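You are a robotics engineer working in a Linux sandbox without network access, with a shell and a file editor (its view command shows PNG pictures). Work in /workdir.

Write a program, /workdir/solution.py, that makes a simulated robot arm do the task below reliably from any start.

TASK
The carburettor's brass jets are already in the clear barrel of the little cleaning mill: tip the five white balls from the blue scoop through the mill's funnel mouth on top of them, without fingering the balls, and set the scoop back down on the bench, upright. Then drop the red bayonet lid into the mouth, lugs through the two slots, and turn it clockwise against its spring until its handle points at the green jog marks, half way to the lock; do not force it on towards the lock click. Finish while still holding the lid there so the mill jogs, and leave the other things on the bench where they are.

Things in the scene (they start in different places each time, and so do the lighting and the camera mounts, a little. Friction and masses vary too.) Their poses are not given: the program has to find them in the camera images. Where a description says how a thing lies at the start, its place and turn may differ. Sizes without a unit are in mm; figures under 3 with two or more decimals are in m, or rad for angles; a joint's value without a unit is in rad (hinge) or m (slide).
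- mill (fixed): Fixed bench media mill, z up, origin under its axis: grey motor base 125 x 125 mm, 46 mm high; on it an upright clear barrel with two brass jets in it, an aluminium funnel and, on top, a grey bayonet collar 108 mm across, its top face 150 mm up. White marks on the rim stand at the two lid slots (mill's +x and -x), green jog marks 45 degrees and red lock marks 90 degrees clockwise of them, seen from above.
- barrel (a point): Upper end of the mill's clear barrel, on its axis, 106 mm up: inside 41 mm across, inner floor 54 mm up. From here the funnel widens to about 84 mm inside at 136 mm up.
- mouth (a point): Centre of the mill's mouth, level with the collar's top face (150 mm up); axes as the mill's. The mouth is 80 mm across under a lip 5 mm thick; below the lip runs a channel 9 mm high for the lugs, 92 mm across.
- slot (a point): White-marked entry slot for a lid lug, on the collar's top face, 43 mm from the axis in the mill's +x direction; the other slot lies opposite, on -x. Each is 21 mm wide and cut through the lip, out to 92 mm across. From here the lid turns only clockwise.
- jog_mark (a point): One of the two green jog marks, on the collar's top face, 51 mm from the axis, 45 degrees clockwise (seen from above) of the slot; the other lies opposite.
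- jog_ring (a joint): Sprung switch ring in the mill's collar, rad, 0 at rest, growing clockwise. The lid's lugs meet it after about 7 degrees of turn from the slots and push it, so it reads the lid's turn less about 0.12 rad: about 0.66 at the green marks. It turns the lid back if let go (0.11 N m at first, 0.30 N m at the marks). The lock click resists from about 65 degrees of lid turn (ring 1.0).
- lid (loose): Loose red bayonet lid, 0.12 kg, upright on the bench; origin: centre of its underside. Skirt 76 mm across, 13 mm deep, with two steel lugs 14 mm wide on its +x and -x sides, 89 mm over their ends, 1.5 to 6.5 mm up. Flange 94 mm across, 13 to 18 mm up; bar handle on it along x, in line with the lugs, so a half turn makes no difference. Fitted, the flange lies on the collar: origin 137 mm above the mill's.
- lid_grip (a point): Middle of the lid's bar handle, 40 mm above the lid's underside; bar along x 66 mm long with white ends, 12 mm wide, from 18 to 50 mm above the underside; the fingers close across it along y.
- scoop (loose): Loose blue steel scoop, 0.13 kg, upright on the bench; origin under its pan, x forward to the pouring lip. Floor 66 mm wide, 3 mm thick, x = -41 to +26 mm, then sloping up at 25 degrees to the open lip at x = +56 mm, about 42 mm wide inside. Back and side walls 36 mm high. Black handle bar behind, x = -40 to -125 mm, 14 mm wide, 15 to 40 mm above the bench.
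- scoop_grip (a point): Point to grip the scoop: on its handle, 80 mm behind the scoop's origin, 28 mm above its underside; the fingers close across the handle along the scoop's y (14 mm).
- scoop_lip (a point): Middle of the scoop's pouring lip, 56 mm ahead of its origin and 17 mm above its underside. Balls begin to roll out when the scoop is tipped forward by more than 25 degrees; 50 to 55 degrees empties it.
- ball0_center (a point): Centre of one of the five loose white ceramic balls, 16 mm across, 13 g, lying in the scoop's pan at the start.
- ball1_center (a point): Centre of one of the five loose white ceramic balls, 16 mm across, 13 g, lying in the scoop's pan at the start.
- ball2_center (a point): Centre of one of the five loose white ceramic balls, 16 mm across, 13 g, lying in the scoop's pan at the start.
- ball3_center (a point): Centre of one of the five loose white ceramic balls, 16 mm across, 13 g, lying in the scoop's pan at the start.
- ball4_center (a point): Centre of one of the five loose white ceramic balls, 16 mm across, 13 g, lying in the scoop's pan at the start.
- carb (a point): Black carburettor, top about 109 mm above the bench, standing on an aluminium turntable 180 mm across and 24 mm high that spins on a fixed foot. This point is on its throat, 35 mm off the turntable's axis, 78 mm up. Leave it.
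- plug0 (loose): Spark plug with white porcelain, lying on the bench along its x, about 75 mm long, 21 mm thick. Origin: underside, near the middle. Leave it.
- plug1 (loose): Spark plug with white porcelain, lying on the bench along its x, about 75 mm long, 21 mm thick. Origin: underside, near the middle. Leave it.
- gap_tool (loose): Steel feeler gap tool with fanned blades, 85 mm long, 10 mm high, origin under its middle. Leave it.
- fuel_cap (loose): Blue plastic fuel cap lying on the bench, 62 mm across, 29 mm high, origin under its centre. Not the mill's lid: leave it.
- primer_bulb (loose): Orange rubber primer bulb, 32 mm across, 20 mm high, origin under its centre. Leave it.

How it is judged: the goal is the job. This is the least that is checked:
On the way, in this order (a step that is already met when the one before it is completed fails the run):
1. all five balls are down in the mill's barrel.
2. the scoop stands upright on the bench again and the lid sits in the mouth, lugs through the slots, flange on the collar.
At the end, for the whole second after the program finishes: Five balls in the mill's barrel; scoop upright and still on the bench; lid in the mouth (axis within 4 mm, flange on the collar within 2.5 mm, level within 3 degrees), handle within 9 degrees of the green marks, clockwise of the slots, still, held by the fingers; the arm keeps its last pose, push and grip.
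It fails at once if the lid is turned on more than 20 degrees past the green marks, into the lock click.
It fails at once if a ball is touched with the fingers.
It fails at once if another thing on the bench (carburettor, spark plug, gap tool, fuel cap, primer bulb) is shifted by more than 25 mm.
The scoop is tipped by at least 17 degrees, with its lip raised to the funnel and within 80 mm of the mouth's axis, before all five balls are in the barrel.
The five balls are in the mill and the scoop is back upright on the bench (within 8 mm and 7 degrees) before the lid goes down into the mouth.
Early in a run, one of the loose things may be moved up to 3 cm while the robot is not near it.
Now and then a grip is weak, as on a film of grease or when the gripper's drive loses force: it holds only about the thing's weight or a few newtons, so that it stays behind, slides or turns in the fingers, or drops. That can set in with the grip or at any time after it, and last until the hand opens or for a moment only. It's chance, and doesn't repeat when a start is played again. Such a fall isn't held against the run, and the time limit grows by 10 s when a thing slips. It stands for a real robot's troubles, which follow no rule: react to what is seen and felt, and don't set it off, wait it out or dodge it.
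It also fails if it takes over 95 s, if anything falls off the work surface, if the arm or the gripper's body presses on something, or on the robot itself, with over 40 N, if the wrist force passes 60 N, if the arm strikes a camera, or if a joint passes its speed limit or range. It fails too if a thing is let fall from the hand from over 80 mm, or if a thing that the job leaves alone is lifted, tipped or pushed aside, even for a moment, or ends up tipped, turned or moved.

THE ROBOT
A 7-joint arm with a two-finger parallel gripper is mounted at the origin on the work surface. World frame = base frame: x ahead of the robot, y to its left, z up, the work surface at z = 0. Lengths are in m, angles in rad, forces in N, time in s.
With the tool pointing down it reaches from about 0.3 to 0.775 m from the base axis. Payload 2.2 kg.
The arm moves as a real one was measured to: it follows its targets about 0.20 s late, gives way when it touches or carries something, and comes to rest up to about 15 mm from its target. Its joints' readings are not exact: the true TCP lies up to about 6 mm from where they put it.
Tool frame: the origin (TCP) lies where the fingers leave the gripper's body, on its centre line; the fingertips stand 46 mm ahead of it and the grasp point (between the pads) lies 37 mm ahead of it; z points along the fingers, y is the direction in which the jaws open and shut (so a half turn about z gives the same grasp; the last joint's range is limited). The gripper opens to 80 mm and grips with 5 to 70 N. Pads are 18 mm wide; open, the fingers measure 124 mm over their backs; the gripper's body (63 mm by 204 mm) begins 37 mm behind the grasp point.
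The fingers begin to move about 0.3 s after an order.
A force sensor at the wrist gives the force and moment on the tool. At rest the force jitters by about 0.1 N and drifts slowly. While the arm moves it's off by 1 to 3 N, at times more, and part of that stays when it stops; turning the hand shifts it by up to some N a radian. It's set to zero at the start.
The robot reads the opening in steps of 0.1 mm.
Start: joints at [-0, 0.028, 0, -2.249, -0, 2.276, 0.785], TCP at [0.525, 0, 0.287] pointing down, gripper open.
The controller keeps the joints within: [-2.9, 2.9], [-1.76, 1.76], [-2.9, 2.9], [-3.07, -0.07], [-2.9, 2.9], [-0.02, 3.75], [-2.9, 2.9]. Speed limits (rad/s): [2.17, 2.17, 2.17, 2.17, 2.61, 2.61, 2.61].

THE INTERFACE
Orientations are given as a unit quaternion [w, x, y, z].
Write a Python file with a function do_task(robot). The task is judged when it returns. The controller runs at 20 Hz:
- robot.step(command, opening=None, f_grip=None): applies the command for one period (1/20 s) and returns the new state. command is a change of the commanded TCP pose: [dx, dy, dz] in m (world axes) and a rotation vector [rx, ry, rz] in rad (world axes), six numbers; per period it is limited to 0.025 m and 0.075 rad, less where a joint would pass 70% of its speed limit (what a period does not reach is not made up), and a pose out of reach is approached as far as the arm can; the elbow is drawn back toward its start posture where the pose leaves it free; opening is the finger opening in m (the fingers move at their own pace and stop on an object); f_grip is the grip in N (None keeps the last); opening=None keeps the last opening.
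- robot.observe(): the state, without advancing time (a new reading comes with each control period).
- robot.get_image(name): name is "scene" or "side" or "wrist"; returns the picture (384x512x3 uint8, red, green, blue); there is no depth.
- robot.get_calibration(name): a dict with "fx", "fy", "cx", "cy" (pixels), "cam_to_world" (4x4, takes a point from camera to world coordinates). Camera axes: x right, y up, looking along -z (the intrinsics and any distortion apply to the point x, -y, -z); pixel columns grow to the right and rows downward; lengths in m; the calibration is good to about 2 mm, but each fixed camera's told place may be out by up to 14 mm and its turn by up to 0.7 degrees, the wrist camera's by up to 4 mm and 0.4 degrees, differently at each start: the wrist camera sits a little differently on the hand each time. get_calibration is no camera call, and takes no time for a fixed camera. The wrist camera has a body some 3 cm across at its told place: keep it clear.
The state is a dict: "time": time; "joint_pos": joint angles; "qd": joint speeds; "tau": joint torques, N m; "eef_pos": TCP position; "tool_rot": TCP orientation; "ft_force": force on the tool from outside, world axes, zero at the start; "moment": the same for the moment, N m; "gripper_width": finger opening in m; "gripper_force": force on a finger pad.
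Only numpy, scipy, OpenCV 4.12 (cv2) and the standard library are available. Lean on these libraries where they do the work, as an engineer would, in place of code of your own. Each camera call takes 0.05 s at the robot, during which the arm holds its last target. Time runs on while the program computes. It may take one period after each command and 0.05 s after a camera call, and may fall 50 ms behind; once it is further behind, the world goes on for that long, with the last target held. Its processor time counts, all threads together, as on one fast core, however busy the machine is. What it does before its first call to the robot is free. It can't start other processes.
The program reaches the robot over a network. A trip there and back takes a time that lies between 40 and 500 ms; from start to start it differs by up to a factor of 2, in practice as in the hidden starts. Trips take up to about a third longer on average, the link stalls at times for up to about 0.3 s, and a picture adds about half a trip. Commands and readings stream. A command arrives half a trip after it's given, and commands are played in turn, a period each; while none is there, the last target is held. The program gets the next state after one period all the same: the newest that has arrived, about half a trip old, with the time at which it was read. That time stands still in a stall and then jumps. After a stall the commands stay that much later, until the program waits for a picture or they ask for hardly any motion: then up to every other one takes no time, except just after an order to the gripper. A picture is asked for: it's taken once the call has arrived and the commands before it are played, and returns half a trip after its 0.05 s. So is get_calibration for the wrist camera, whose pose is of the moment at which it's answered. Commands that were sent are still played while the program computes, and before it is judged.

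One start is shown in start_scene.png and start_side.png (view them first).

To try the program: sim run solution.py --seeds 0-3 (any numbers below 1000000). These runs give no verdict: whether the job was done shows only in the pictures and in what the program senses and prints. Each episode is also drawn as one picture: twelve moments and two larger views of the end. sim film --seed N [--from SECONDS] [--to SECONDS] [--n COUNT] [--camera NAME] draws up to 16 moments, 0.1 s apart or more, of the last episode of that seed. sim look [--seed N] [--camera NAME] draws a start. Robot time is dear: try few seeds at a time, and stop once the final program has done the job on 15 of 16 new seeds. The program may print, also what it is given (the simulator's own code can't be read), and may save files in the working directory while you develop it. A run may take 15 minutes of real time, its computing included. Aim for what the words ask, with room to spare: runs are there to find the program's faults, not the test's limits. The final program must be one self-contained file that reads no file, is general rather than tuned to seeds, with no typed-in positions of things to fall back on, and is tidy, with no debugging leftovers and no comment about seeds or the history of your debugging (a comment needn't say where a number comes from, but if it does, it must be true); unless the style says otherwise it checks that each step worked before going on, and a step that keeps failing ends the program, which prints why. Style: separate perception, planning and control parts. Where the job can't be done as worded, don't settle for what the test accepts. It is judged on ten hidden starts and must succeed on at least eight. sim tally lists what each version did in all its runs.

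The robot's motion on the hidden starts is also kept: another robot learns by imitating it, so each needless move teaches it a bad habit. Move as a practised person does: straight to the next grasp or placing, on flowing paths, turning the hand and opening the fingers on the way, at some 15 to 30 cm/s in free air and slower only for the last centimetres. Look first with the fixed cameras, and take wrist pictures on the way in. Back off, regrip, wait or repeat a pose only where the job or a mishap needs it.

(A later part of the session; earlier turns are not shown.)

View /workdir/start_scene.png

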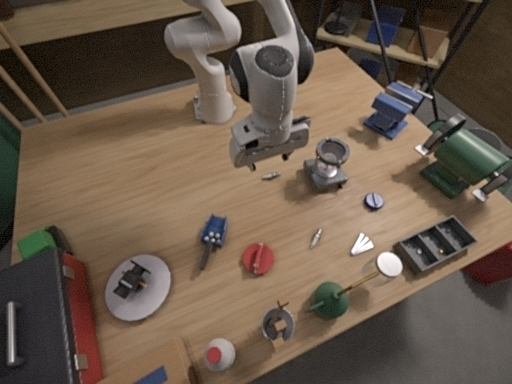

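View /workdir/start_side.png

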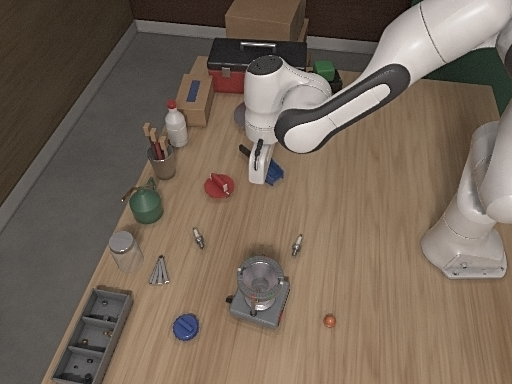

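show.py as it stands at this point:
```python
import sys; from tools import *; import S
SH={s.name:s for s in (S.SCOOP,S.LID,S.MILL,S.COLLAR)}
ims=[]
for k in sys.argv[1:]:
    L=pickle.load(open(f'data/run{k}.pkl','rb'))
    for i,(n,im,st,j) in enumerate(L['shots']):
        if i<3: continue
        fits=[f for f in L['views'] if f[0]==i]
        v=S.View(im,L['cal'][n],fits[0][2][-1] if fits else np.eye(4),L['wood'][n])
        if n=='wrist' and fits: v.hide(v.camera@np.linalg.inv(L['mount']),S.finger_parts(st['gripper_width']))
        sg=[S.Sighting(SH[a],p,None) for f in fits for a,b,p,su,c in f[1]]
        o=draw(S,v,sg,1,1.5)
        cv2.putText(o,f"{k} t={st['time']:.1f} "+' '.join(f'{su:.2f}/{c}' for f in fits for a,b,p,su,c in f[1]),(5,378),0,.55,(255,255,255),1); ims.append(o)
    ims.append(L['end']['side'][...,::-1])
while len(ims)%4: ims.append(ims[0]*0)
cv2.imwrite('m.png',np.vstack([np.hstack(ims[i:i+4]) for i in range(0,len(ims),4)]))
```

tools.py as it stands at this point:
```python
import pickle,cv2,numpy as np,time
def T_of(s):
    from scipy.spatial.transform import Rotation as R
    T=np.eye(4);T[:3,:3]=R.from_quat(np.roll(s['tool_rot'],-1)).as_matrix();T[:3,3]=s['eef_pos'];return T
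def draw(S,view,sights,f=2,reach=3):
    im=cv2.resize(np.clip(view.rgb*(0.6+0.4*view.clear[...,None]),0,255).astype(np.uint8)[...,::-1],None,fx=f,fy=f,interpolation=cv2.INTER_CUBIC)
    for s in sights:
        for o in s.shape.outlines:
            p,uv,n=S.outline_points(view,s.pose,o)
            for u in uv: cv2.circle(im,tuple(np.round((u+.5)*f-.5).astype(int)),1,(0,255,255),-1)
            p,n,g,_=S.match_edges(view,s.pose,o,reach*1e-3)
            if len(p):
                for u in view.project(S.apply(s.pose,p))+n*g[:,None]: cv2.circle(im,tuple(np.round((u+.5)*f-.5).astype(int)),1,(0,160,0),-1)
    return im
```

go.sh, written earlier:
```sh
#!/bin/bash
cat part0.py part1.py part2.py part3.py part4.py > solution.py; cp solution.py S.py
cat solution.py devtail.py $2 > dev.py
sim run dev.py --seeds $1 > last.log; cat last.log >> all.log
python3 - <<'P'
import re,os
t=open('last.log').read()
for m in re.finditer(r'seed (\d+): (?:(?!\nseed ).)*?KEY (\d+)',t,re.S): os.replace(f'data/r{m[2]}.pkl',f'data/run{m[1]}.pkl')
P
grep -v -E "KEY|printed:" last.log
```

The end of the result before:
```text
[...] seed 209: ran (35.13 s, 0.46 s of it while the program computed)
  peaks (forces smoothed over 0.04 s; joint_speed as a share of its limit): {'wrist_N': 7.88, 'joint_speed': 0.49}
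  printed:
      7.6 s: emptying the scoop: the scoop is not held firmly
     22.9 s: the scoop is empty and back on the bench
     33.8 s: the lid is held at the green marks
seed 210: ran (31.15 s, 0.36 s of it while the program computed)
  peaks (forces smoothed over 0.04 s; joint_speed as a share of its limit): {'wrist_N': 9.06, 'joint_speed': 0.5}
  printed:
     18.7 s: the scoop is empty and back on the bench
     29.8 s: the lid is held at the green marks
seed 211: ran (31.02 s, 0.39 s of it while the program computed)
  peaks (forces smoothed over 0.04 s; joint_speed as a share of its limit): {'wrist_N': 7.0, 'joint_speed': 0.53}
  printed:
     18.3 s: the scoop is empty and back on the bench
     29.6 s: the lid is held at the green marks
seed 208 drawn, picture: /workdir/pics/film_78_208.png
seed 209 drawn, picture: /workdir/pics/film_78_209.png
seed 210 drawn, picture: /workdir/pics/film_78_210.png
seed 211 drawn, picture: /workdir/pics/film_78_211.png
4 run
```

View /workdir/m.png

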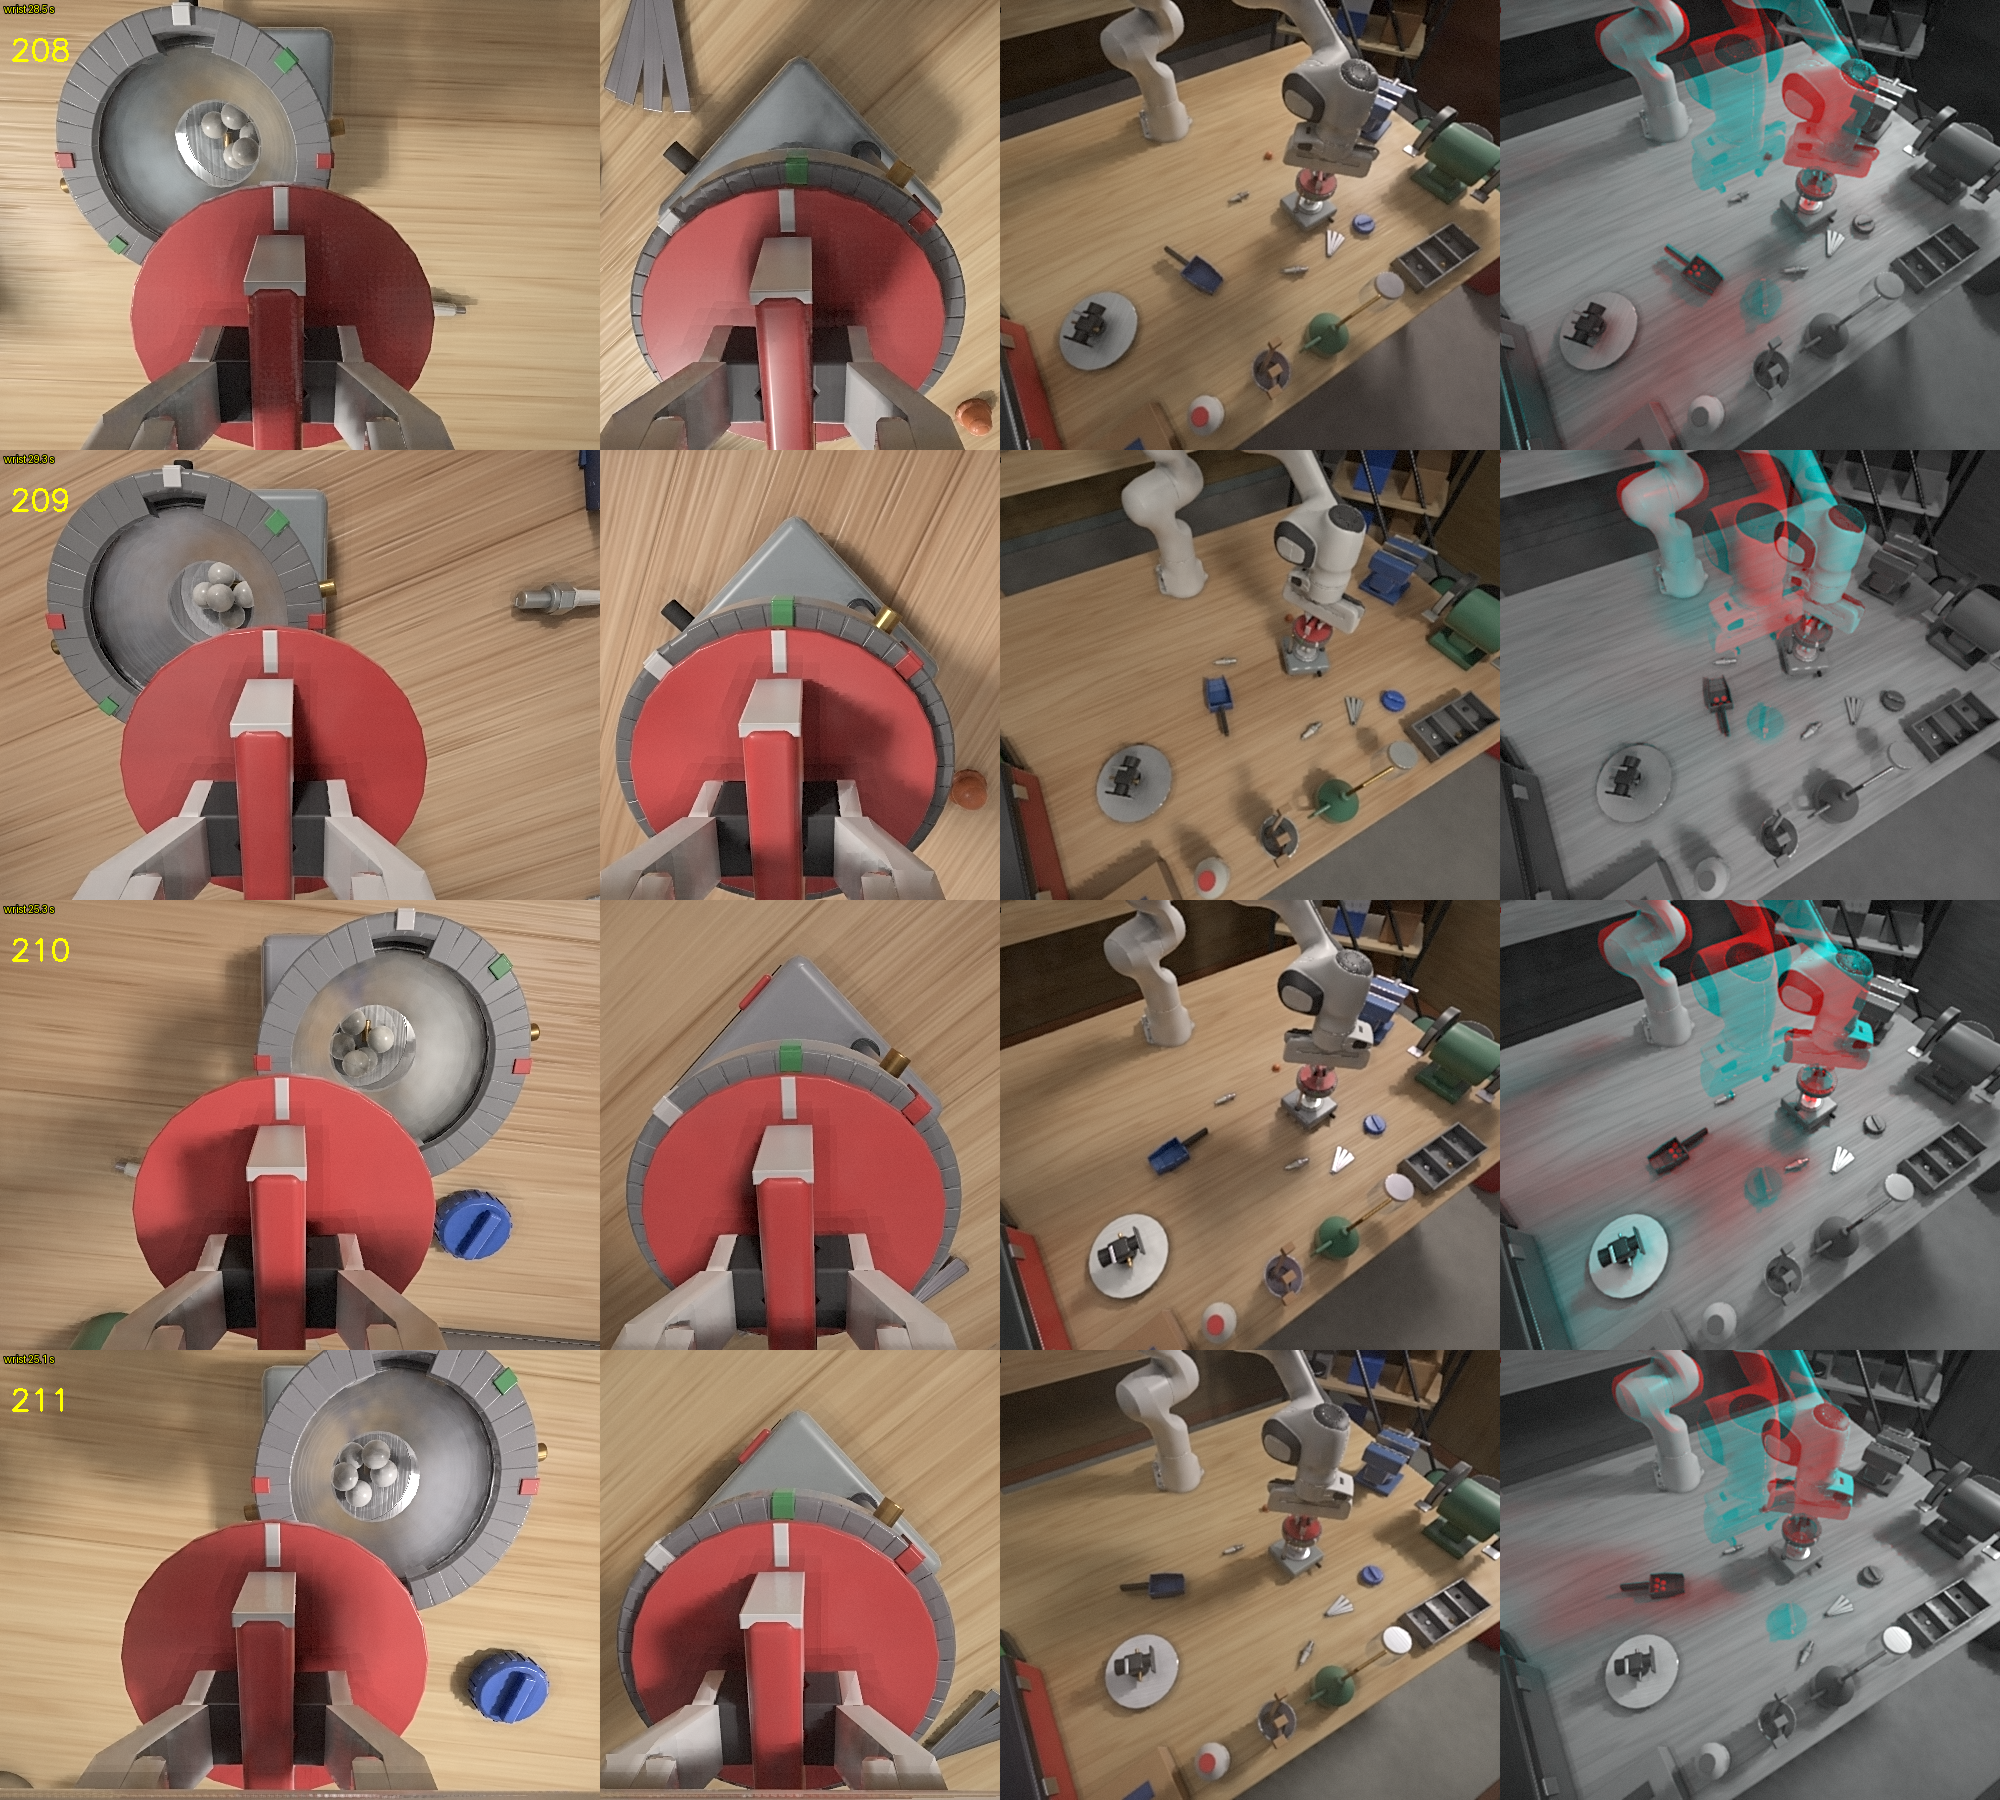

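```bash
cd /workdir && cp $(sim film --seed 208 --camera wrist --from 19.5 --to 27 --n 16 | cut -d' ' -f2) m1.png; cp $(sim film --seed 209 --camera wrist --from 4.6 --to 7.6 --n 8 | cut -d' ' -f2) m3.png
```

View /workdir/m1.png

View /workdir/m3.png

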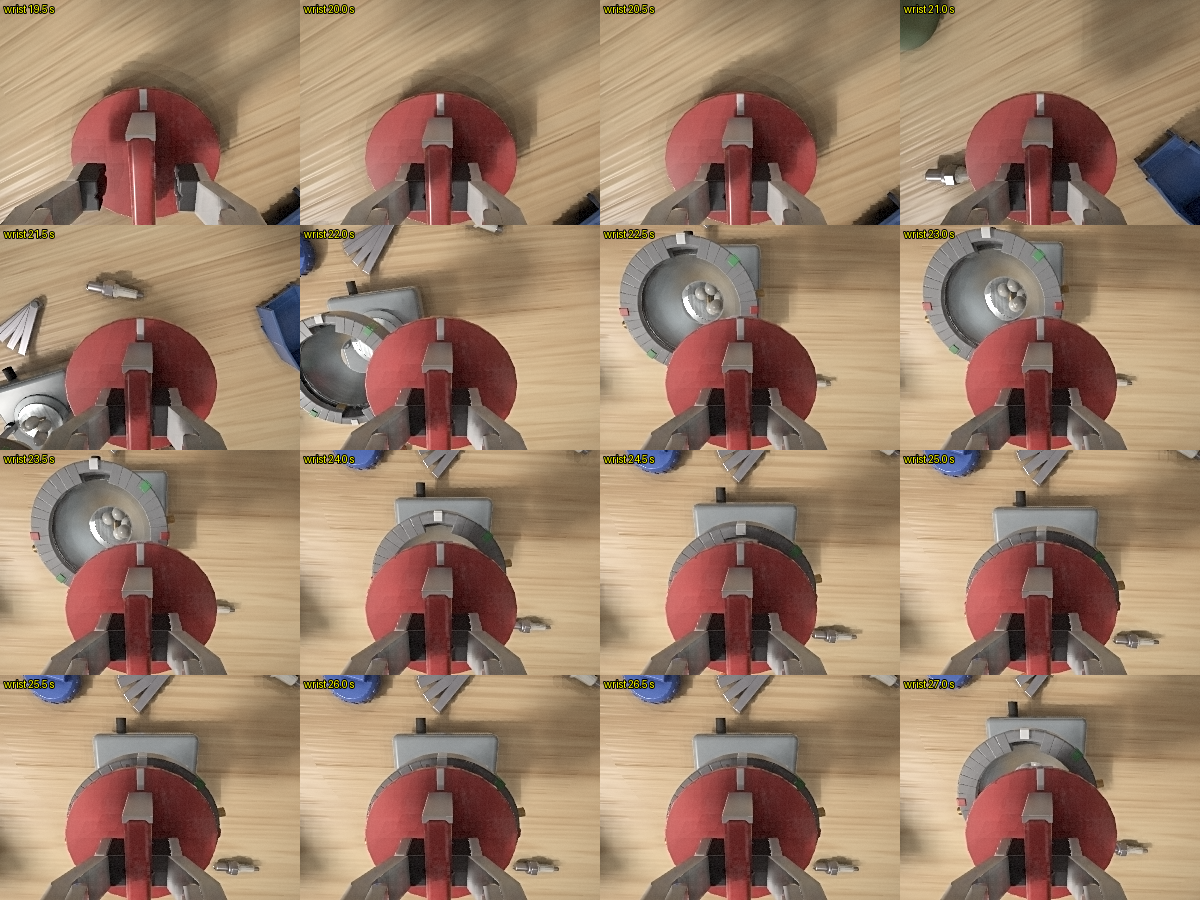

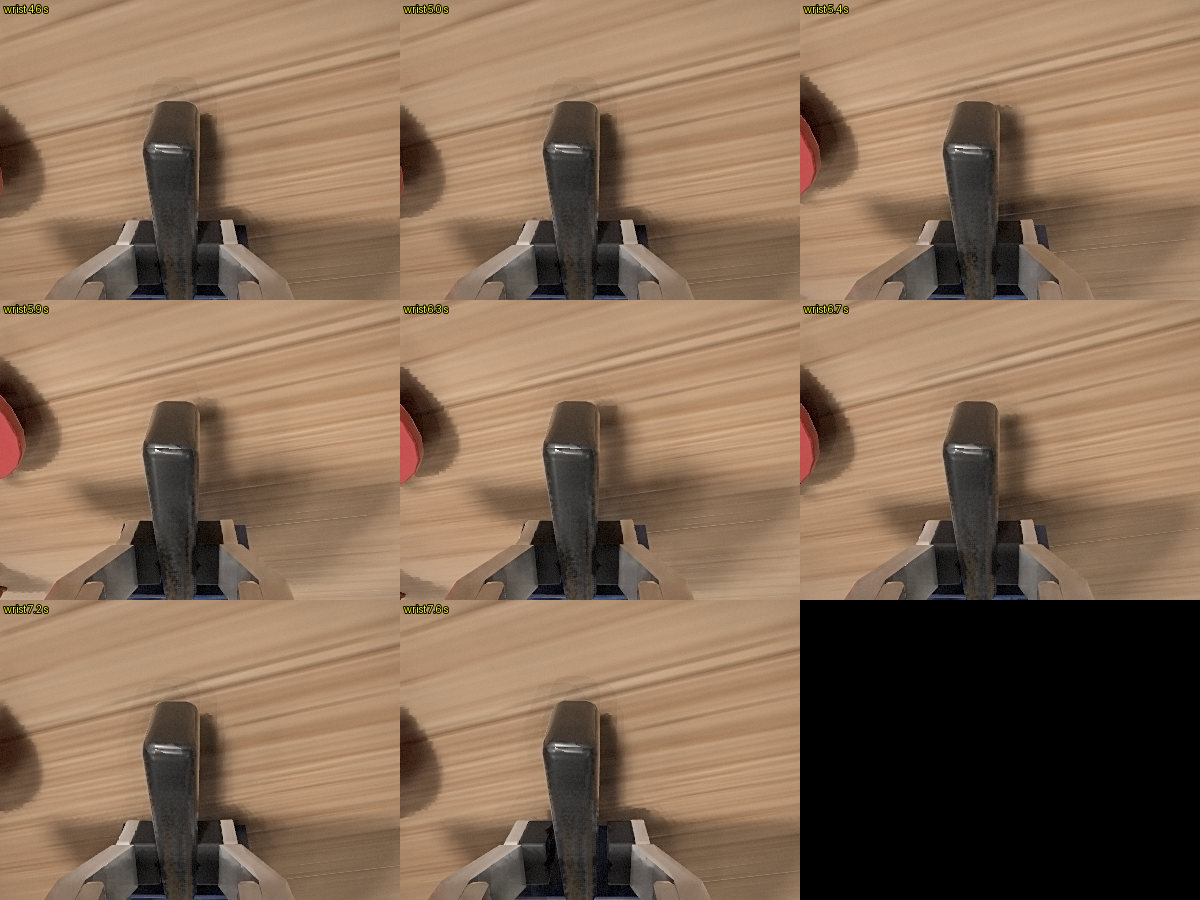

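```bash
cd /workdir && cat > f7.py <<'P'
def _stop(s,*a): raise Failure('dev stop')
Job.recover_scoop=_stop
P
./go.sh 208-209 f7.py; python3 plot.py 208 21 28; cp m.png m1.png; python3 show.py 208 209
```

View /workdir/m.png

View /workdir/m1.png

```text
seed 208: ran (29.24 s, 0.43 s of it while the program computed)
  peaks (forces smoothed over 0.04 s; joint_speed as a share of its limit): {'wrist_N': 9.91, 'joint_speed': 0.48}
           # 4.9 close_on [-0.   0.2  0.2  1.8  0.2 -1. ]
           # held scoop [ 2.8 -1.9  2.7 -0.2 -0.4  1.4] [(0.8, 125)]
           # held scoop [ 0.1 -0.1  0.2 -0.2  0.2  0.1] [(0.98, 153)]
     16.2 s: the scoop is empty and back on the bench
           # 20.0 close_on [-0.3 -0.9  1.6 -8.   1.1 15. ]
           # held lid [-3.7 -2.1 -0.   0.  -3.2  0. ] [(0.83, 124)]
           # collar [-1.1  0.3  3.4  0.  -0.   0.4] 0.77 193
           # balls 1.56
           # at rim [ 1.   0.2 13.  -0.3 -0.2 -0. ] push [0.6 0.2 0.6]
           # held lid [ 1.2  0.1 -0.3 -0.   2.7  0.5] [(0.72, 107)]
           # collar [-1.9 -0.6 -0.5  0.   0.  -0.2] 0.8 111
           # 27.4 turn (array([ -1.6,  -0.3,  -0.7,  -1.2,  -0.8, -44.7]), array([-6.9, -1.3,  6.5]))
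     27.4 s: the lid is held at the green marks
seed 209: ran (28.85 s, 0.33 s of it while the program computed)
  peaks (forces smoothed over 0.04 s; joint_speed as a share of its limit): {'wrist_N': 7.34, 'joint_speed': 0.49}
           # 4.5 close_on [ 0.5 -0.3  0.4  4.5 -0.4 -2.3]
           # held scoop [ 1.3 -0.7  0.2  0.2  0.6 -0. ] [(0.58, 33)]
           # held scoop [ 0.  -1.2  2.3  0.1  2.  -0.4] [(0.75, 41)]
     16.2 s: the scoop is empty and back on the bench
           # 19.5 close_on [ 0.7 -1.2  0.6 -1.5  2.8 -0.7]
           # held lid [-1.1  0.8  0.4 -0.2 -1.4 -0.1] [(0.88, 133)]
           # collar [-5.8  4.5  3.3 -0.   0.  -0.1] 0.84 193
           # balls 1.66
           # at rim [ 1.3  0.5 12.7  0.  -0.   0.2] push [0.5 0.2 0.6]
           # held lid [ 0.1 -0.1  0.1  0.1  0.5  0.5] [(0.79, 120)]
           # collar [ 0.7 -1.  -1.1  0.   0.  -0.4] 0.67 105
           # 26.8 turn (array([  1.1,  -1. ,  -1.6,  -1. ,  -0.8, -45. ]), array([-1.2, -2.1,  6.1]))
     26.8 s: the lid is held at the green marks
seed 208 drawn, picture: /workdir/pics/film_80_208.png
seed 209 drawn, picture: /workdir/pics/film_80_209.png
2 run
```

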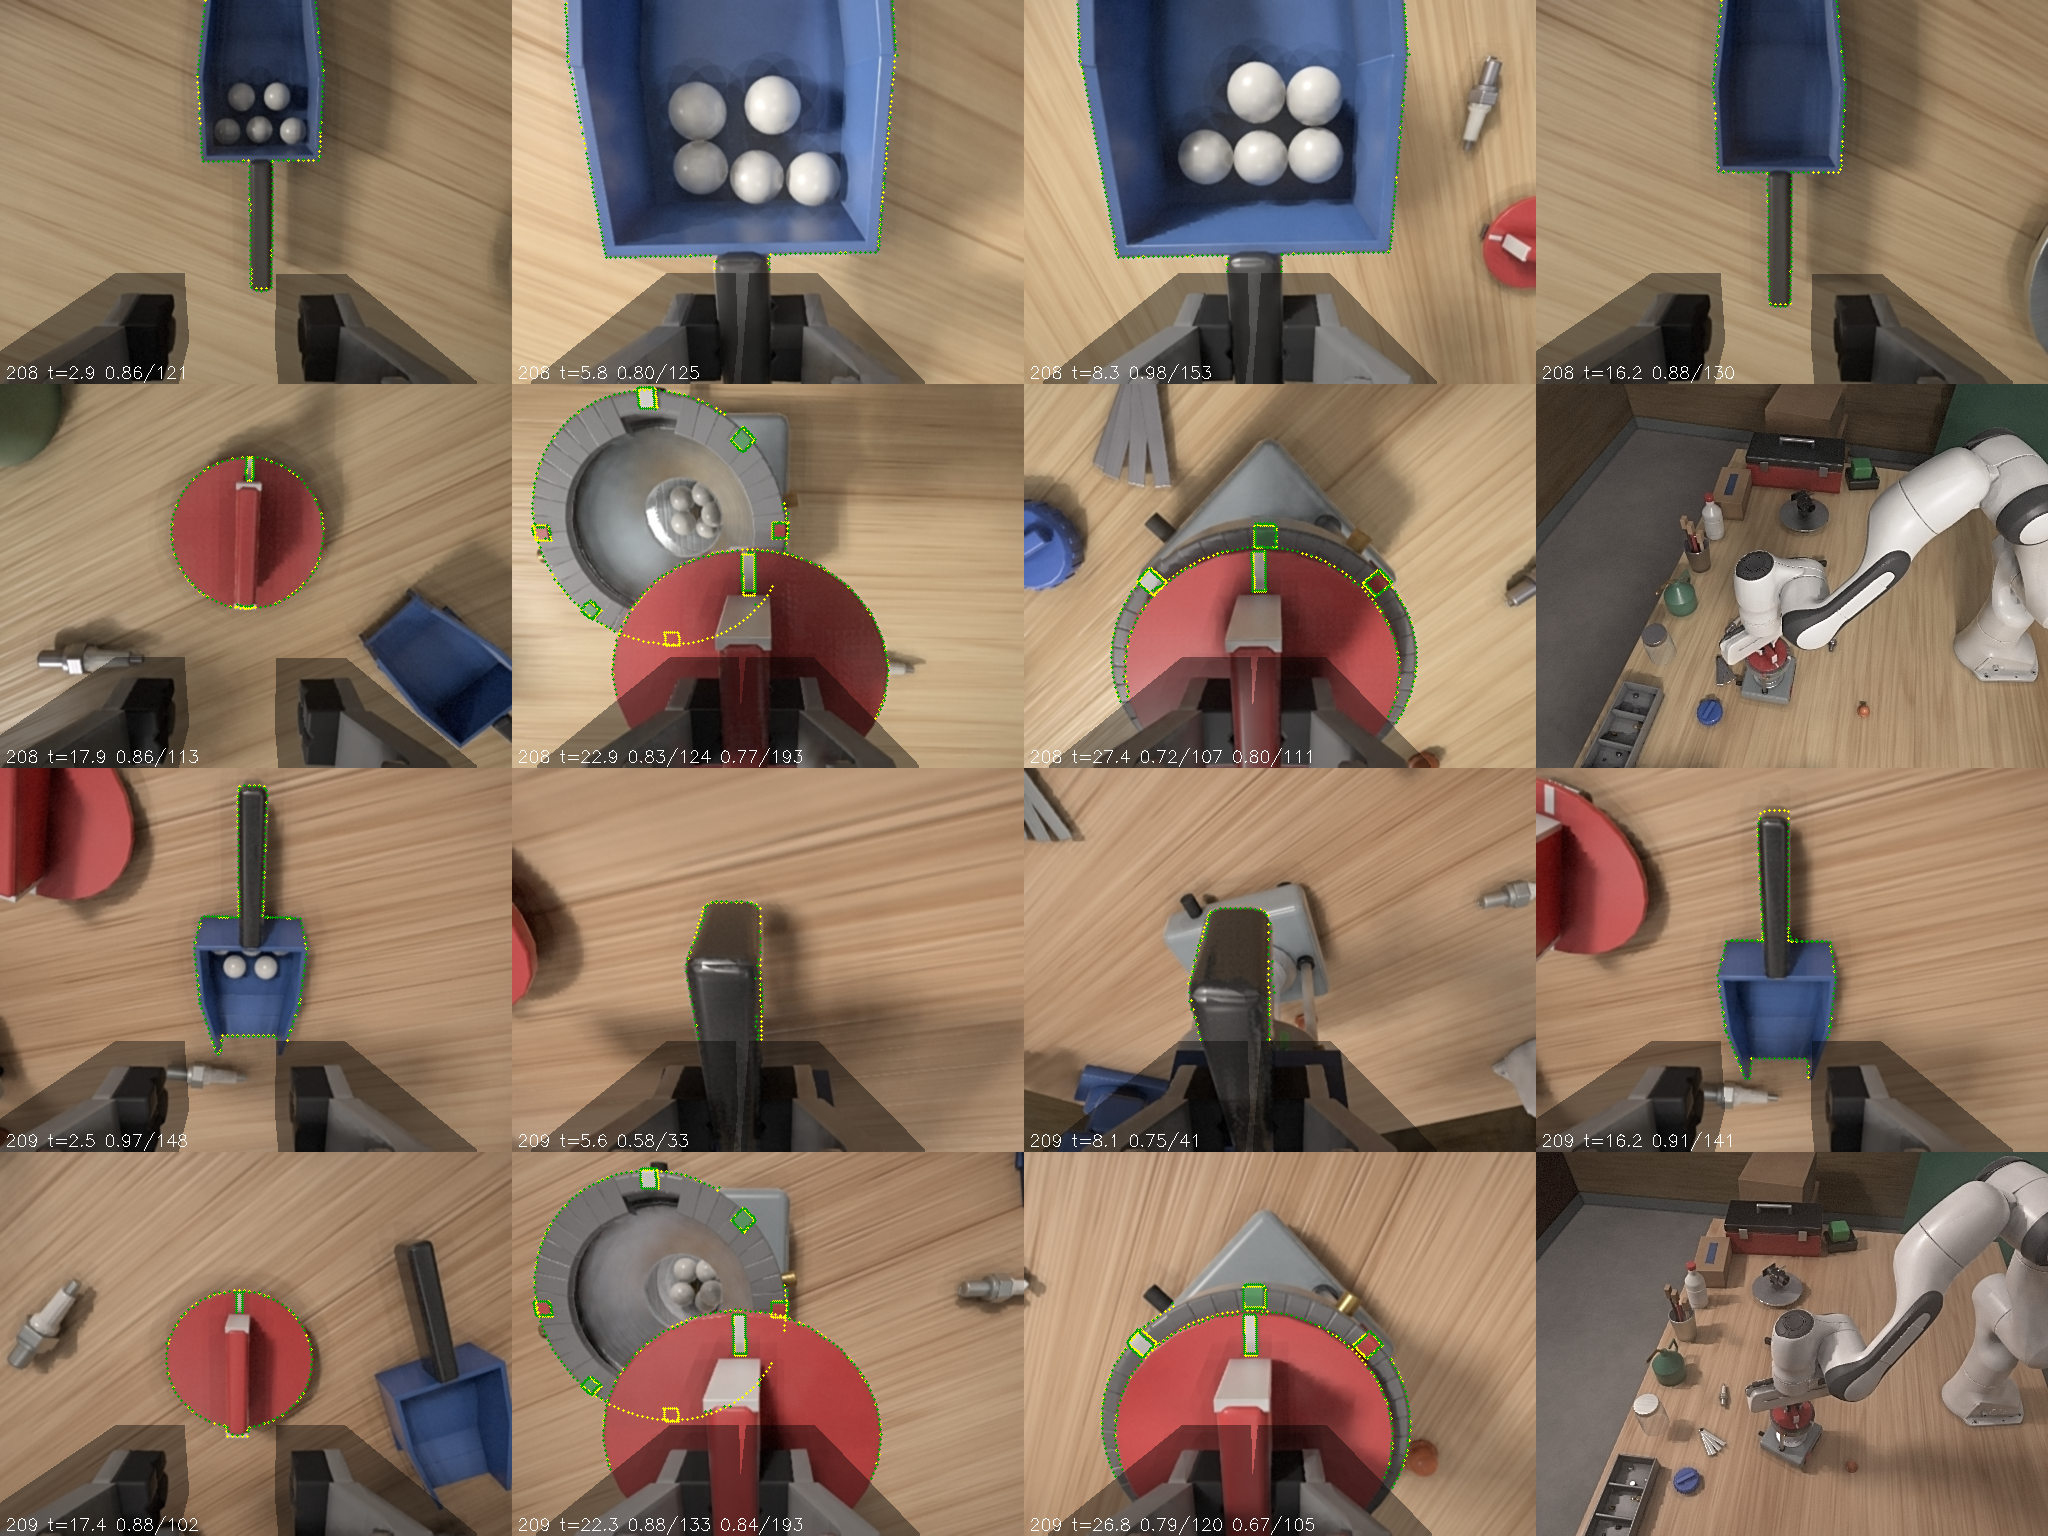

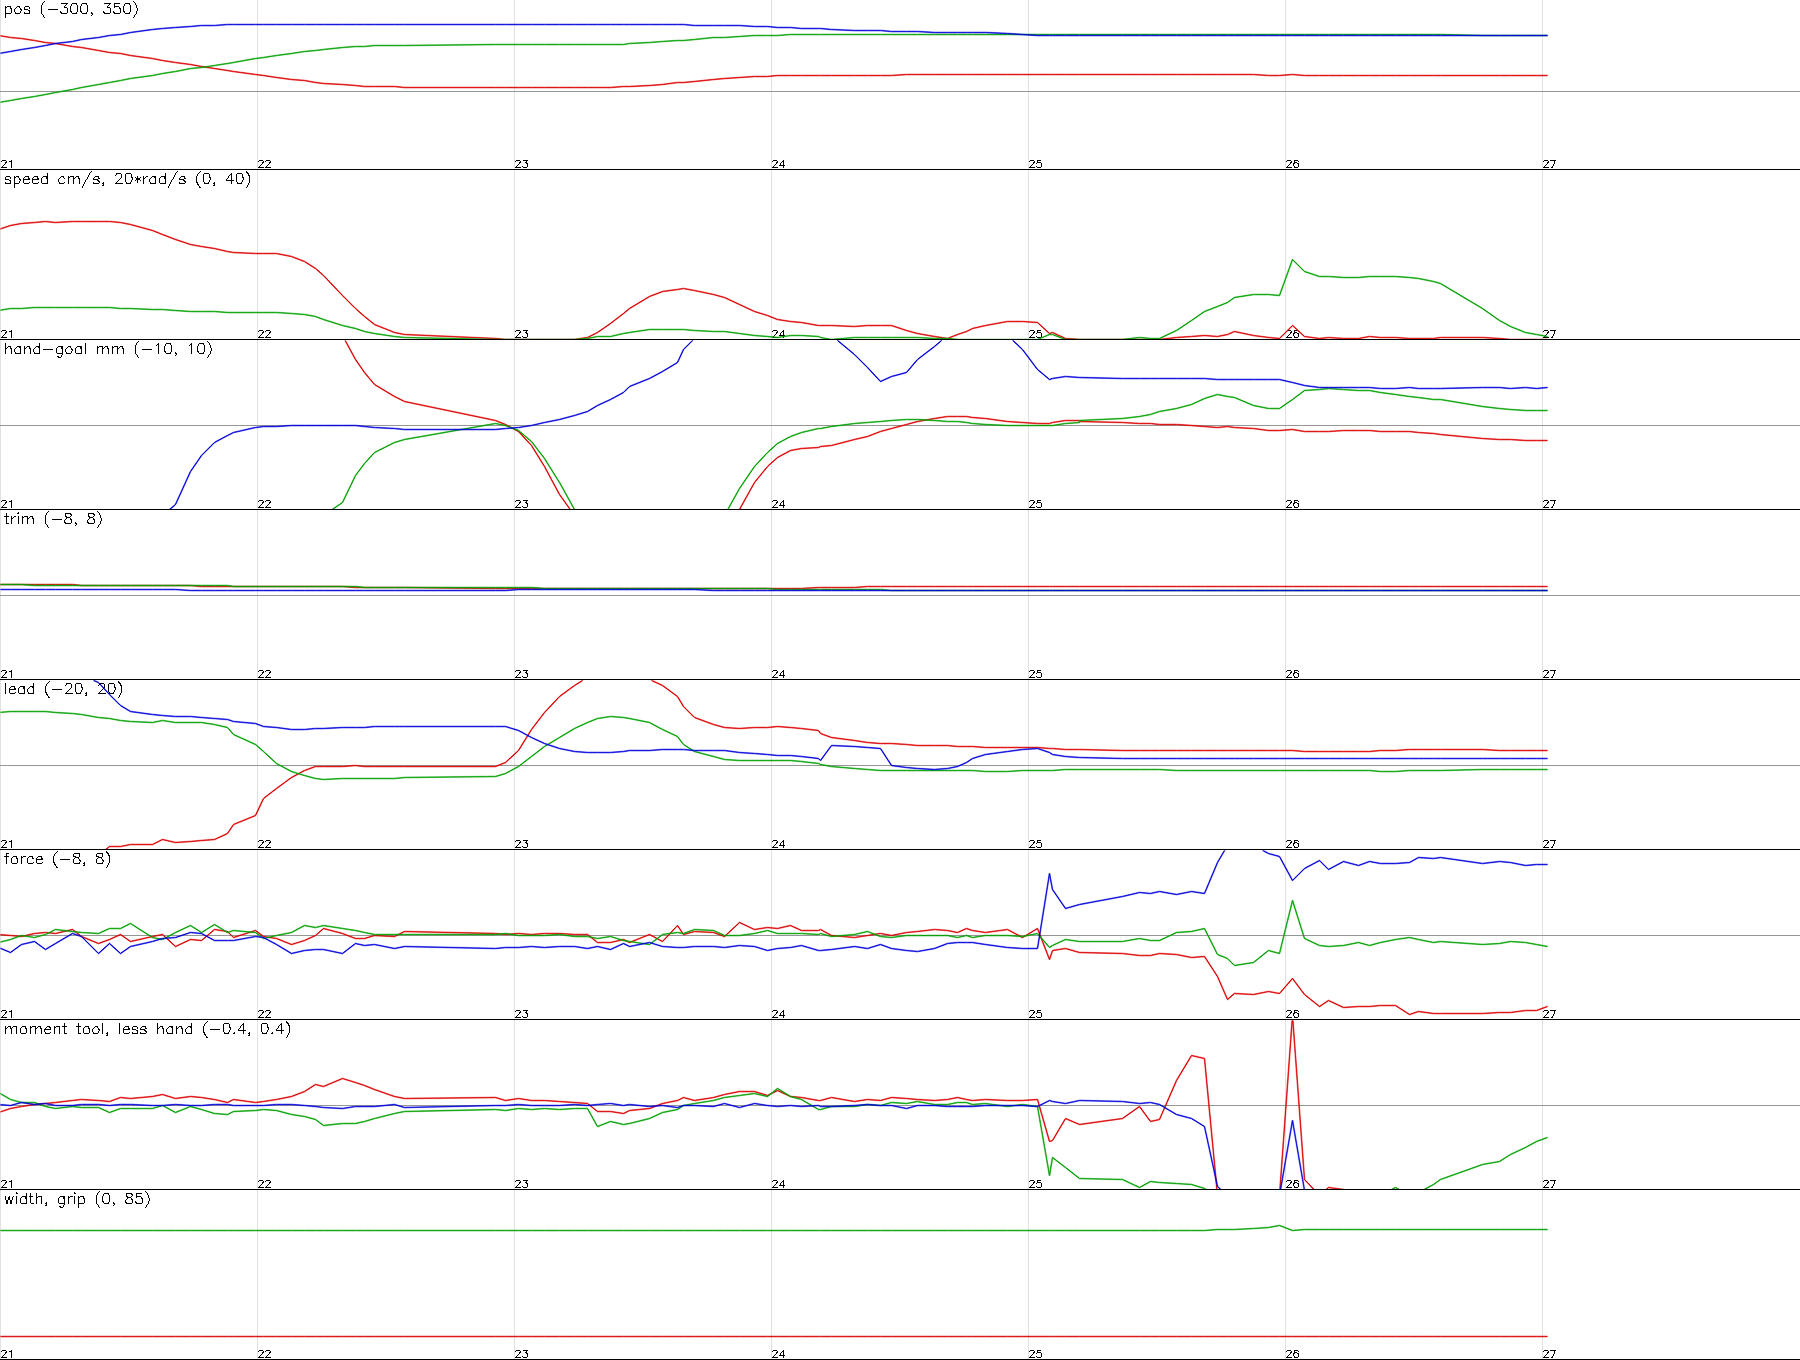

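```bash
cd /workdir && cat > t25.py <<'P'
import glob,re
from tools import *; from S import *
np.set_printoptions(precision=1,suppress=True,linewidth=220)
for fn in sorted(glob.glob('data/run*.pkl'),key=lambda s:int(re.findall(r'\d+',s)[0])):
    k=re.findall(r'\d+',fn)[0]; L=pickle.load(open(fn,'rb')); seen=set(); o=[]; H0=None
    for f in L['views']:
        n=f[1][0][0]
        if len(f[1])>1 or (f[0],n) in seen: continue
        seen.add((f[0],n)); sh=L['shots'][f[0]]; w=sh[2]['gripper_width']
        if n!='lid' or w>.03: continue
        v=View(sh[1],L['cal']['wrist'],f[2][0],L['wood']['wrist']); hand=v.camera@inv(L['mount']); v.hide(hand,finger_parts(w))
        if H0 is None: H0=inv(hand)@f[1][0][1]
        for p in (4,.3):
            s=Sighting(LID,hand@H0,spread((4,3,4),(.5,p,.5))); fit([s],[v],(7,4,2.5,1.5,1)); d=inv(hand@H0)@s.pose
            o.append(f"{np.r_[apply(d,.007*UP)*1e3-7*UP,rotvec_of(d)[1]/DEG]} {s.support:.2f}")
        o.append('|')
    if o: print(k,*o[:6])
P
python3 t25.py
cat > t26.py <<'P'
import glob,re
from tools import *; from S import *
np.set_printoptions(precision=2,suppress=True,linewidth=220)
L=pickle.load(open('data/run209.pkl','rb')); f=[f for f in L['views'] if f[0]==4][0]
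im=cv2.imread('m3.png')[...,::-1]
for i in (2,3,4,5):
    p=cv2.resize(im[300*(i//3):300*(i//3)+300,400*(i%3):400*(i%3)+400],(512,384),interpolation=cv2.INTER_CUBIC)
    v=View(p,L['cal']['wrist'],f[2][0],L['wood']['wrist']); v.hide(v.camera@inv(L['mount']),finger_parts(.014)); E=f[1][0][1]
    for j,sw in enumerate((0,10,20,32,45)):
        s=Sighting(SCOOP,E@pose(SCOOP_GRIP-4*MM*UP*(j>0))@pitched(sw*DEG)@pose(-SCOOP_GRIP),spread((4,3,4),(.5,4,.5))); fit([s],[v],(7,4,2.5,1.5,1)); d=inv(E)@s.pose
        print(i,sw,np.r_[(apply(d,SCOOP_GRIP)-SCOOP_GRIP)*1e3,rotvec_of(d)[1]/DEG],round(s.support,2),s.count)
P
python3 t26.py
```

```text
0 [-4.6 -1.8  1.1 -1.1] 0.83 [-4.9 -1.8  1.2 -0.1] 0.83 | [-4.7 -1.7  1.2 -0.4] 0.76 [-4.8 -1.7  1.3 -0. ] 0.77 |
1 [-0.8  2.4  0.7 -0.3] 0.88 [-0.8  2.4  0.7 -0. ] 0.88 | [-0.8  2.7  0.7 -0.2] 0.93 [-0.8  2.7  0.7 -0. ] 0.93 |
2 [-5.3 -0.9  2.8 -1.4] 0.85 [-5.6 -0.9  2.9 -0. ] 0.86 | [-5.  -0.6  3.4 -1.1] 0.70 [-5.2 -0.6  3.6 -0.1] 0.76 |
3 [-1.  -0.6  0.1 -0.5] 0.84 [-1.2 -0.6  0.1 -0. ] 0.81 | [-1.  -0.4 -0.1 -0.8] 0.77 [-1.2 -0.4 -0.1 -0. ] 0.75 |
4 [ 0.3 -0.3 -0.6 -1.5] 0.83 [-0.1 -0.4 -0.6 -0.1] 0.82 | [ 0.2 -0.5 -0.9 -0.8] 0.70 [-0.  -0.4 -0.9 -0. ] 0.71 |
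5 [-0.8  1.   0.3 -0.5] 0.78 [-0.9  1.   0.3 -0. ] 0.74 | [-1.1  1.3  0.8  0.2] 0.83 [-1.   1.3  0.8  0. ] 0.82 |
6 [-2.8 -1.6 -0.6 -2.3] 0.87 [-3.2 -1.6 -0.4 -0.1] 0.86 | [-3.  -1.7 -0.9 -0.1] 0.80 [-3.  -1.7 -1.  -0. ] 0.81 |
7 [-3.  -0.9 -0.3 -0.7] 0.79 [-3.  -0.9 -0.4 -0. ] 0.78 | [-2.8 -0.8 -0.6 -0. ] 0.83 [-2.8 -0.8 -0.7 -0. ] 0.82 |
8 [-0.7  1.1 -1.1 -1.3] 0.90 [-1.   1.1 -1.  -0.1] 0.93 | [-0.6  1.3 -1.2 -1.4] 0.81 [-0.9  1.4 -1.1 -0. ] 0.82 |
9 [-1.6 -1.9  0.2 -1.1] 0.84 [-1.9 -1.8  0.2 -0.1] 0.87 | [-2.3 -1.9 -0.3  0.3] 0.63 [-2.2 -1.9 -0.3  0. ] 0.60 |
11 [-5.3 -1.3  1.4 -1.6] 0.89 [-5.7 -1.2  1.6 -0.1] 0.92 | [-5.1 -1.2  1.5 -2. ] 0.86 [-5.6 -1.2  1.8 -0.1] 0.84 |
12 [-1.7 -0.  -0.6  1.2] 0.75 [-1.5 -0.1 -0.7  0. ] 0.82 | [-2.  -0.2  0.2  0.5] 0.82 [-1.9 -0.2  0.2  0. ] 0.85 |
13 [-1.3  2.2  0.1  1.8] 0.84 [-0.9  2.2  0.1  0.1] 0.85 | [-3.6  1.4  1.9  5. ] 0.73 [-2.3  1.2  2.1  0.1] 0.61 |
14 [-0.4  1.2 -0.2  0.8] 0.81 [-0.2  1.1 -0.2  0. ] 0.80 | [-1.   1.2  0.1  1.2] 0.79 [-0.8  1.2  0.2  0.1] 0.77 |
16 [-1.7  0.5  1.6 -0.7] 0.90 [-1.8  0.5  1.7 -0.1] 0.91 | [-4.6 -0.8  2.  -0.2] 0.39 [-4.7 -0.8  2.  -0. ] 0.38 |
19 [ 4.4  1.7 -0.6 -1.1] 0.86 [ 4.1  1.7 -0.8 -0.1] 0.86 |
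24 [ 2.8 -2.9 -0.   0.3] 0.85 [ 2.9 -2.9  0.   0. ] 0.84 | [ 2.3 -2.7  0.1  1.2] 0.86 [ 2.6 -2.8  0.3  0.1] 0.87 |
25 [ 2.2  2.2 -0.  -1.8] 0.86 [ 1.9  2.2 -0.  -0.1] 0.87 | [ 2.   2.2  0.3 -0.1] 0.79 [1.9 2.2 0.3 0. ] 0.77 |
26 [-1.   0.4  1.2 -1.5] 0.84 [-1.3  0.4  1.3 -0.1] 0.84 | [-0.9  0.4  1.1 -0.8] 0.82 [-1.1  0.4  1.2 -0.1] 0.80 |
27 [-2.5  2.3  0.  -0.6] 0.85 [-2.7  2.3  0.1 -0. ] 0.88 | [-2.1  2.2  0.1 -1.2] 0.93 [-2.3  2.2  0.1 -0.1] 0.90 |
28 [-4.3  1.5 -0.4 -1.3] 0.85 [-4.6  1.5 -0.3 -0.1] 0.85 | [-3.4  1.6 -2.1 -2.7] 0.91 [-4.   1.6 -1.8 -0.1] 0.91 |
208 [-2.1 -2.1  0.  -3.2] 0.83 [-2.7 -2.   0.  -0.1] 0.81 | [-2.3 -1.9  0.   0.2] 0.71 [-2.3 -1.9  0.   0. ] 0.69 |
209 [-0.3  0.7  0.4 -1.4] 0.88 [-0.6  0.7  0.5 -0.1] 0.89 | [-0.6  0.7  0.5 -0.8] 0.81 [-0.7  0.7  0.5 -0.1] 0.81 |
2 0 [ 1.56  0.13 -2.25  0.23] 0.59 34
2 10 [ 2.76  0.02 -8.33  8.01] 0.33 32
2 20 [  2.88   0.17 -13.88  15.21] 0.28 27
2 32 [  5.63   0.59 -10.4   31.34] 0.08 6
2 45 [-0. -0. -4. 45.] 0.0 0
3 0 [ 2.83 -0.6  -4.95 -0.01] 0.6 34
3 10 [ 2.63 -0.11 -7.76  7.19] 0.42 26
3 20 [  2.76   0.44 -12.64  13.83] 0.28 27
3 32 [ 5.21  0.8  -9.4  31.59] 0.19 15
3 45 [-10.92   0.43  -8.73  38.23] 0.0 0
4 0 [ 2.92 -0.6  -5.05 -0.25] 0.67 39
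4 10 [  3.9   -0.66 -10.03   6.79] 0.39 29
4 20 [  2.53   0.44 -13.44  15.39] 0.23 23
4 32 [ 0.84  2.14 -4.61 32.23] 0.15 12
4 45 [-13.03   0.46  -9.26  37.13] 0.04 4
5 0 [ 1.46  0.14 -2.04  0.13] 0.62 36
5 10 [ 2.52  0.03 -7.27  6.98] 0.52 32
5 20 [  2.84   0.35 -14.11  15.55] 0.31 30
5 32 [  5.82   0.49 -10.23  31.47] 0.19 15
5 45 [-0. -0. -4. 45.] 0.0 0
```

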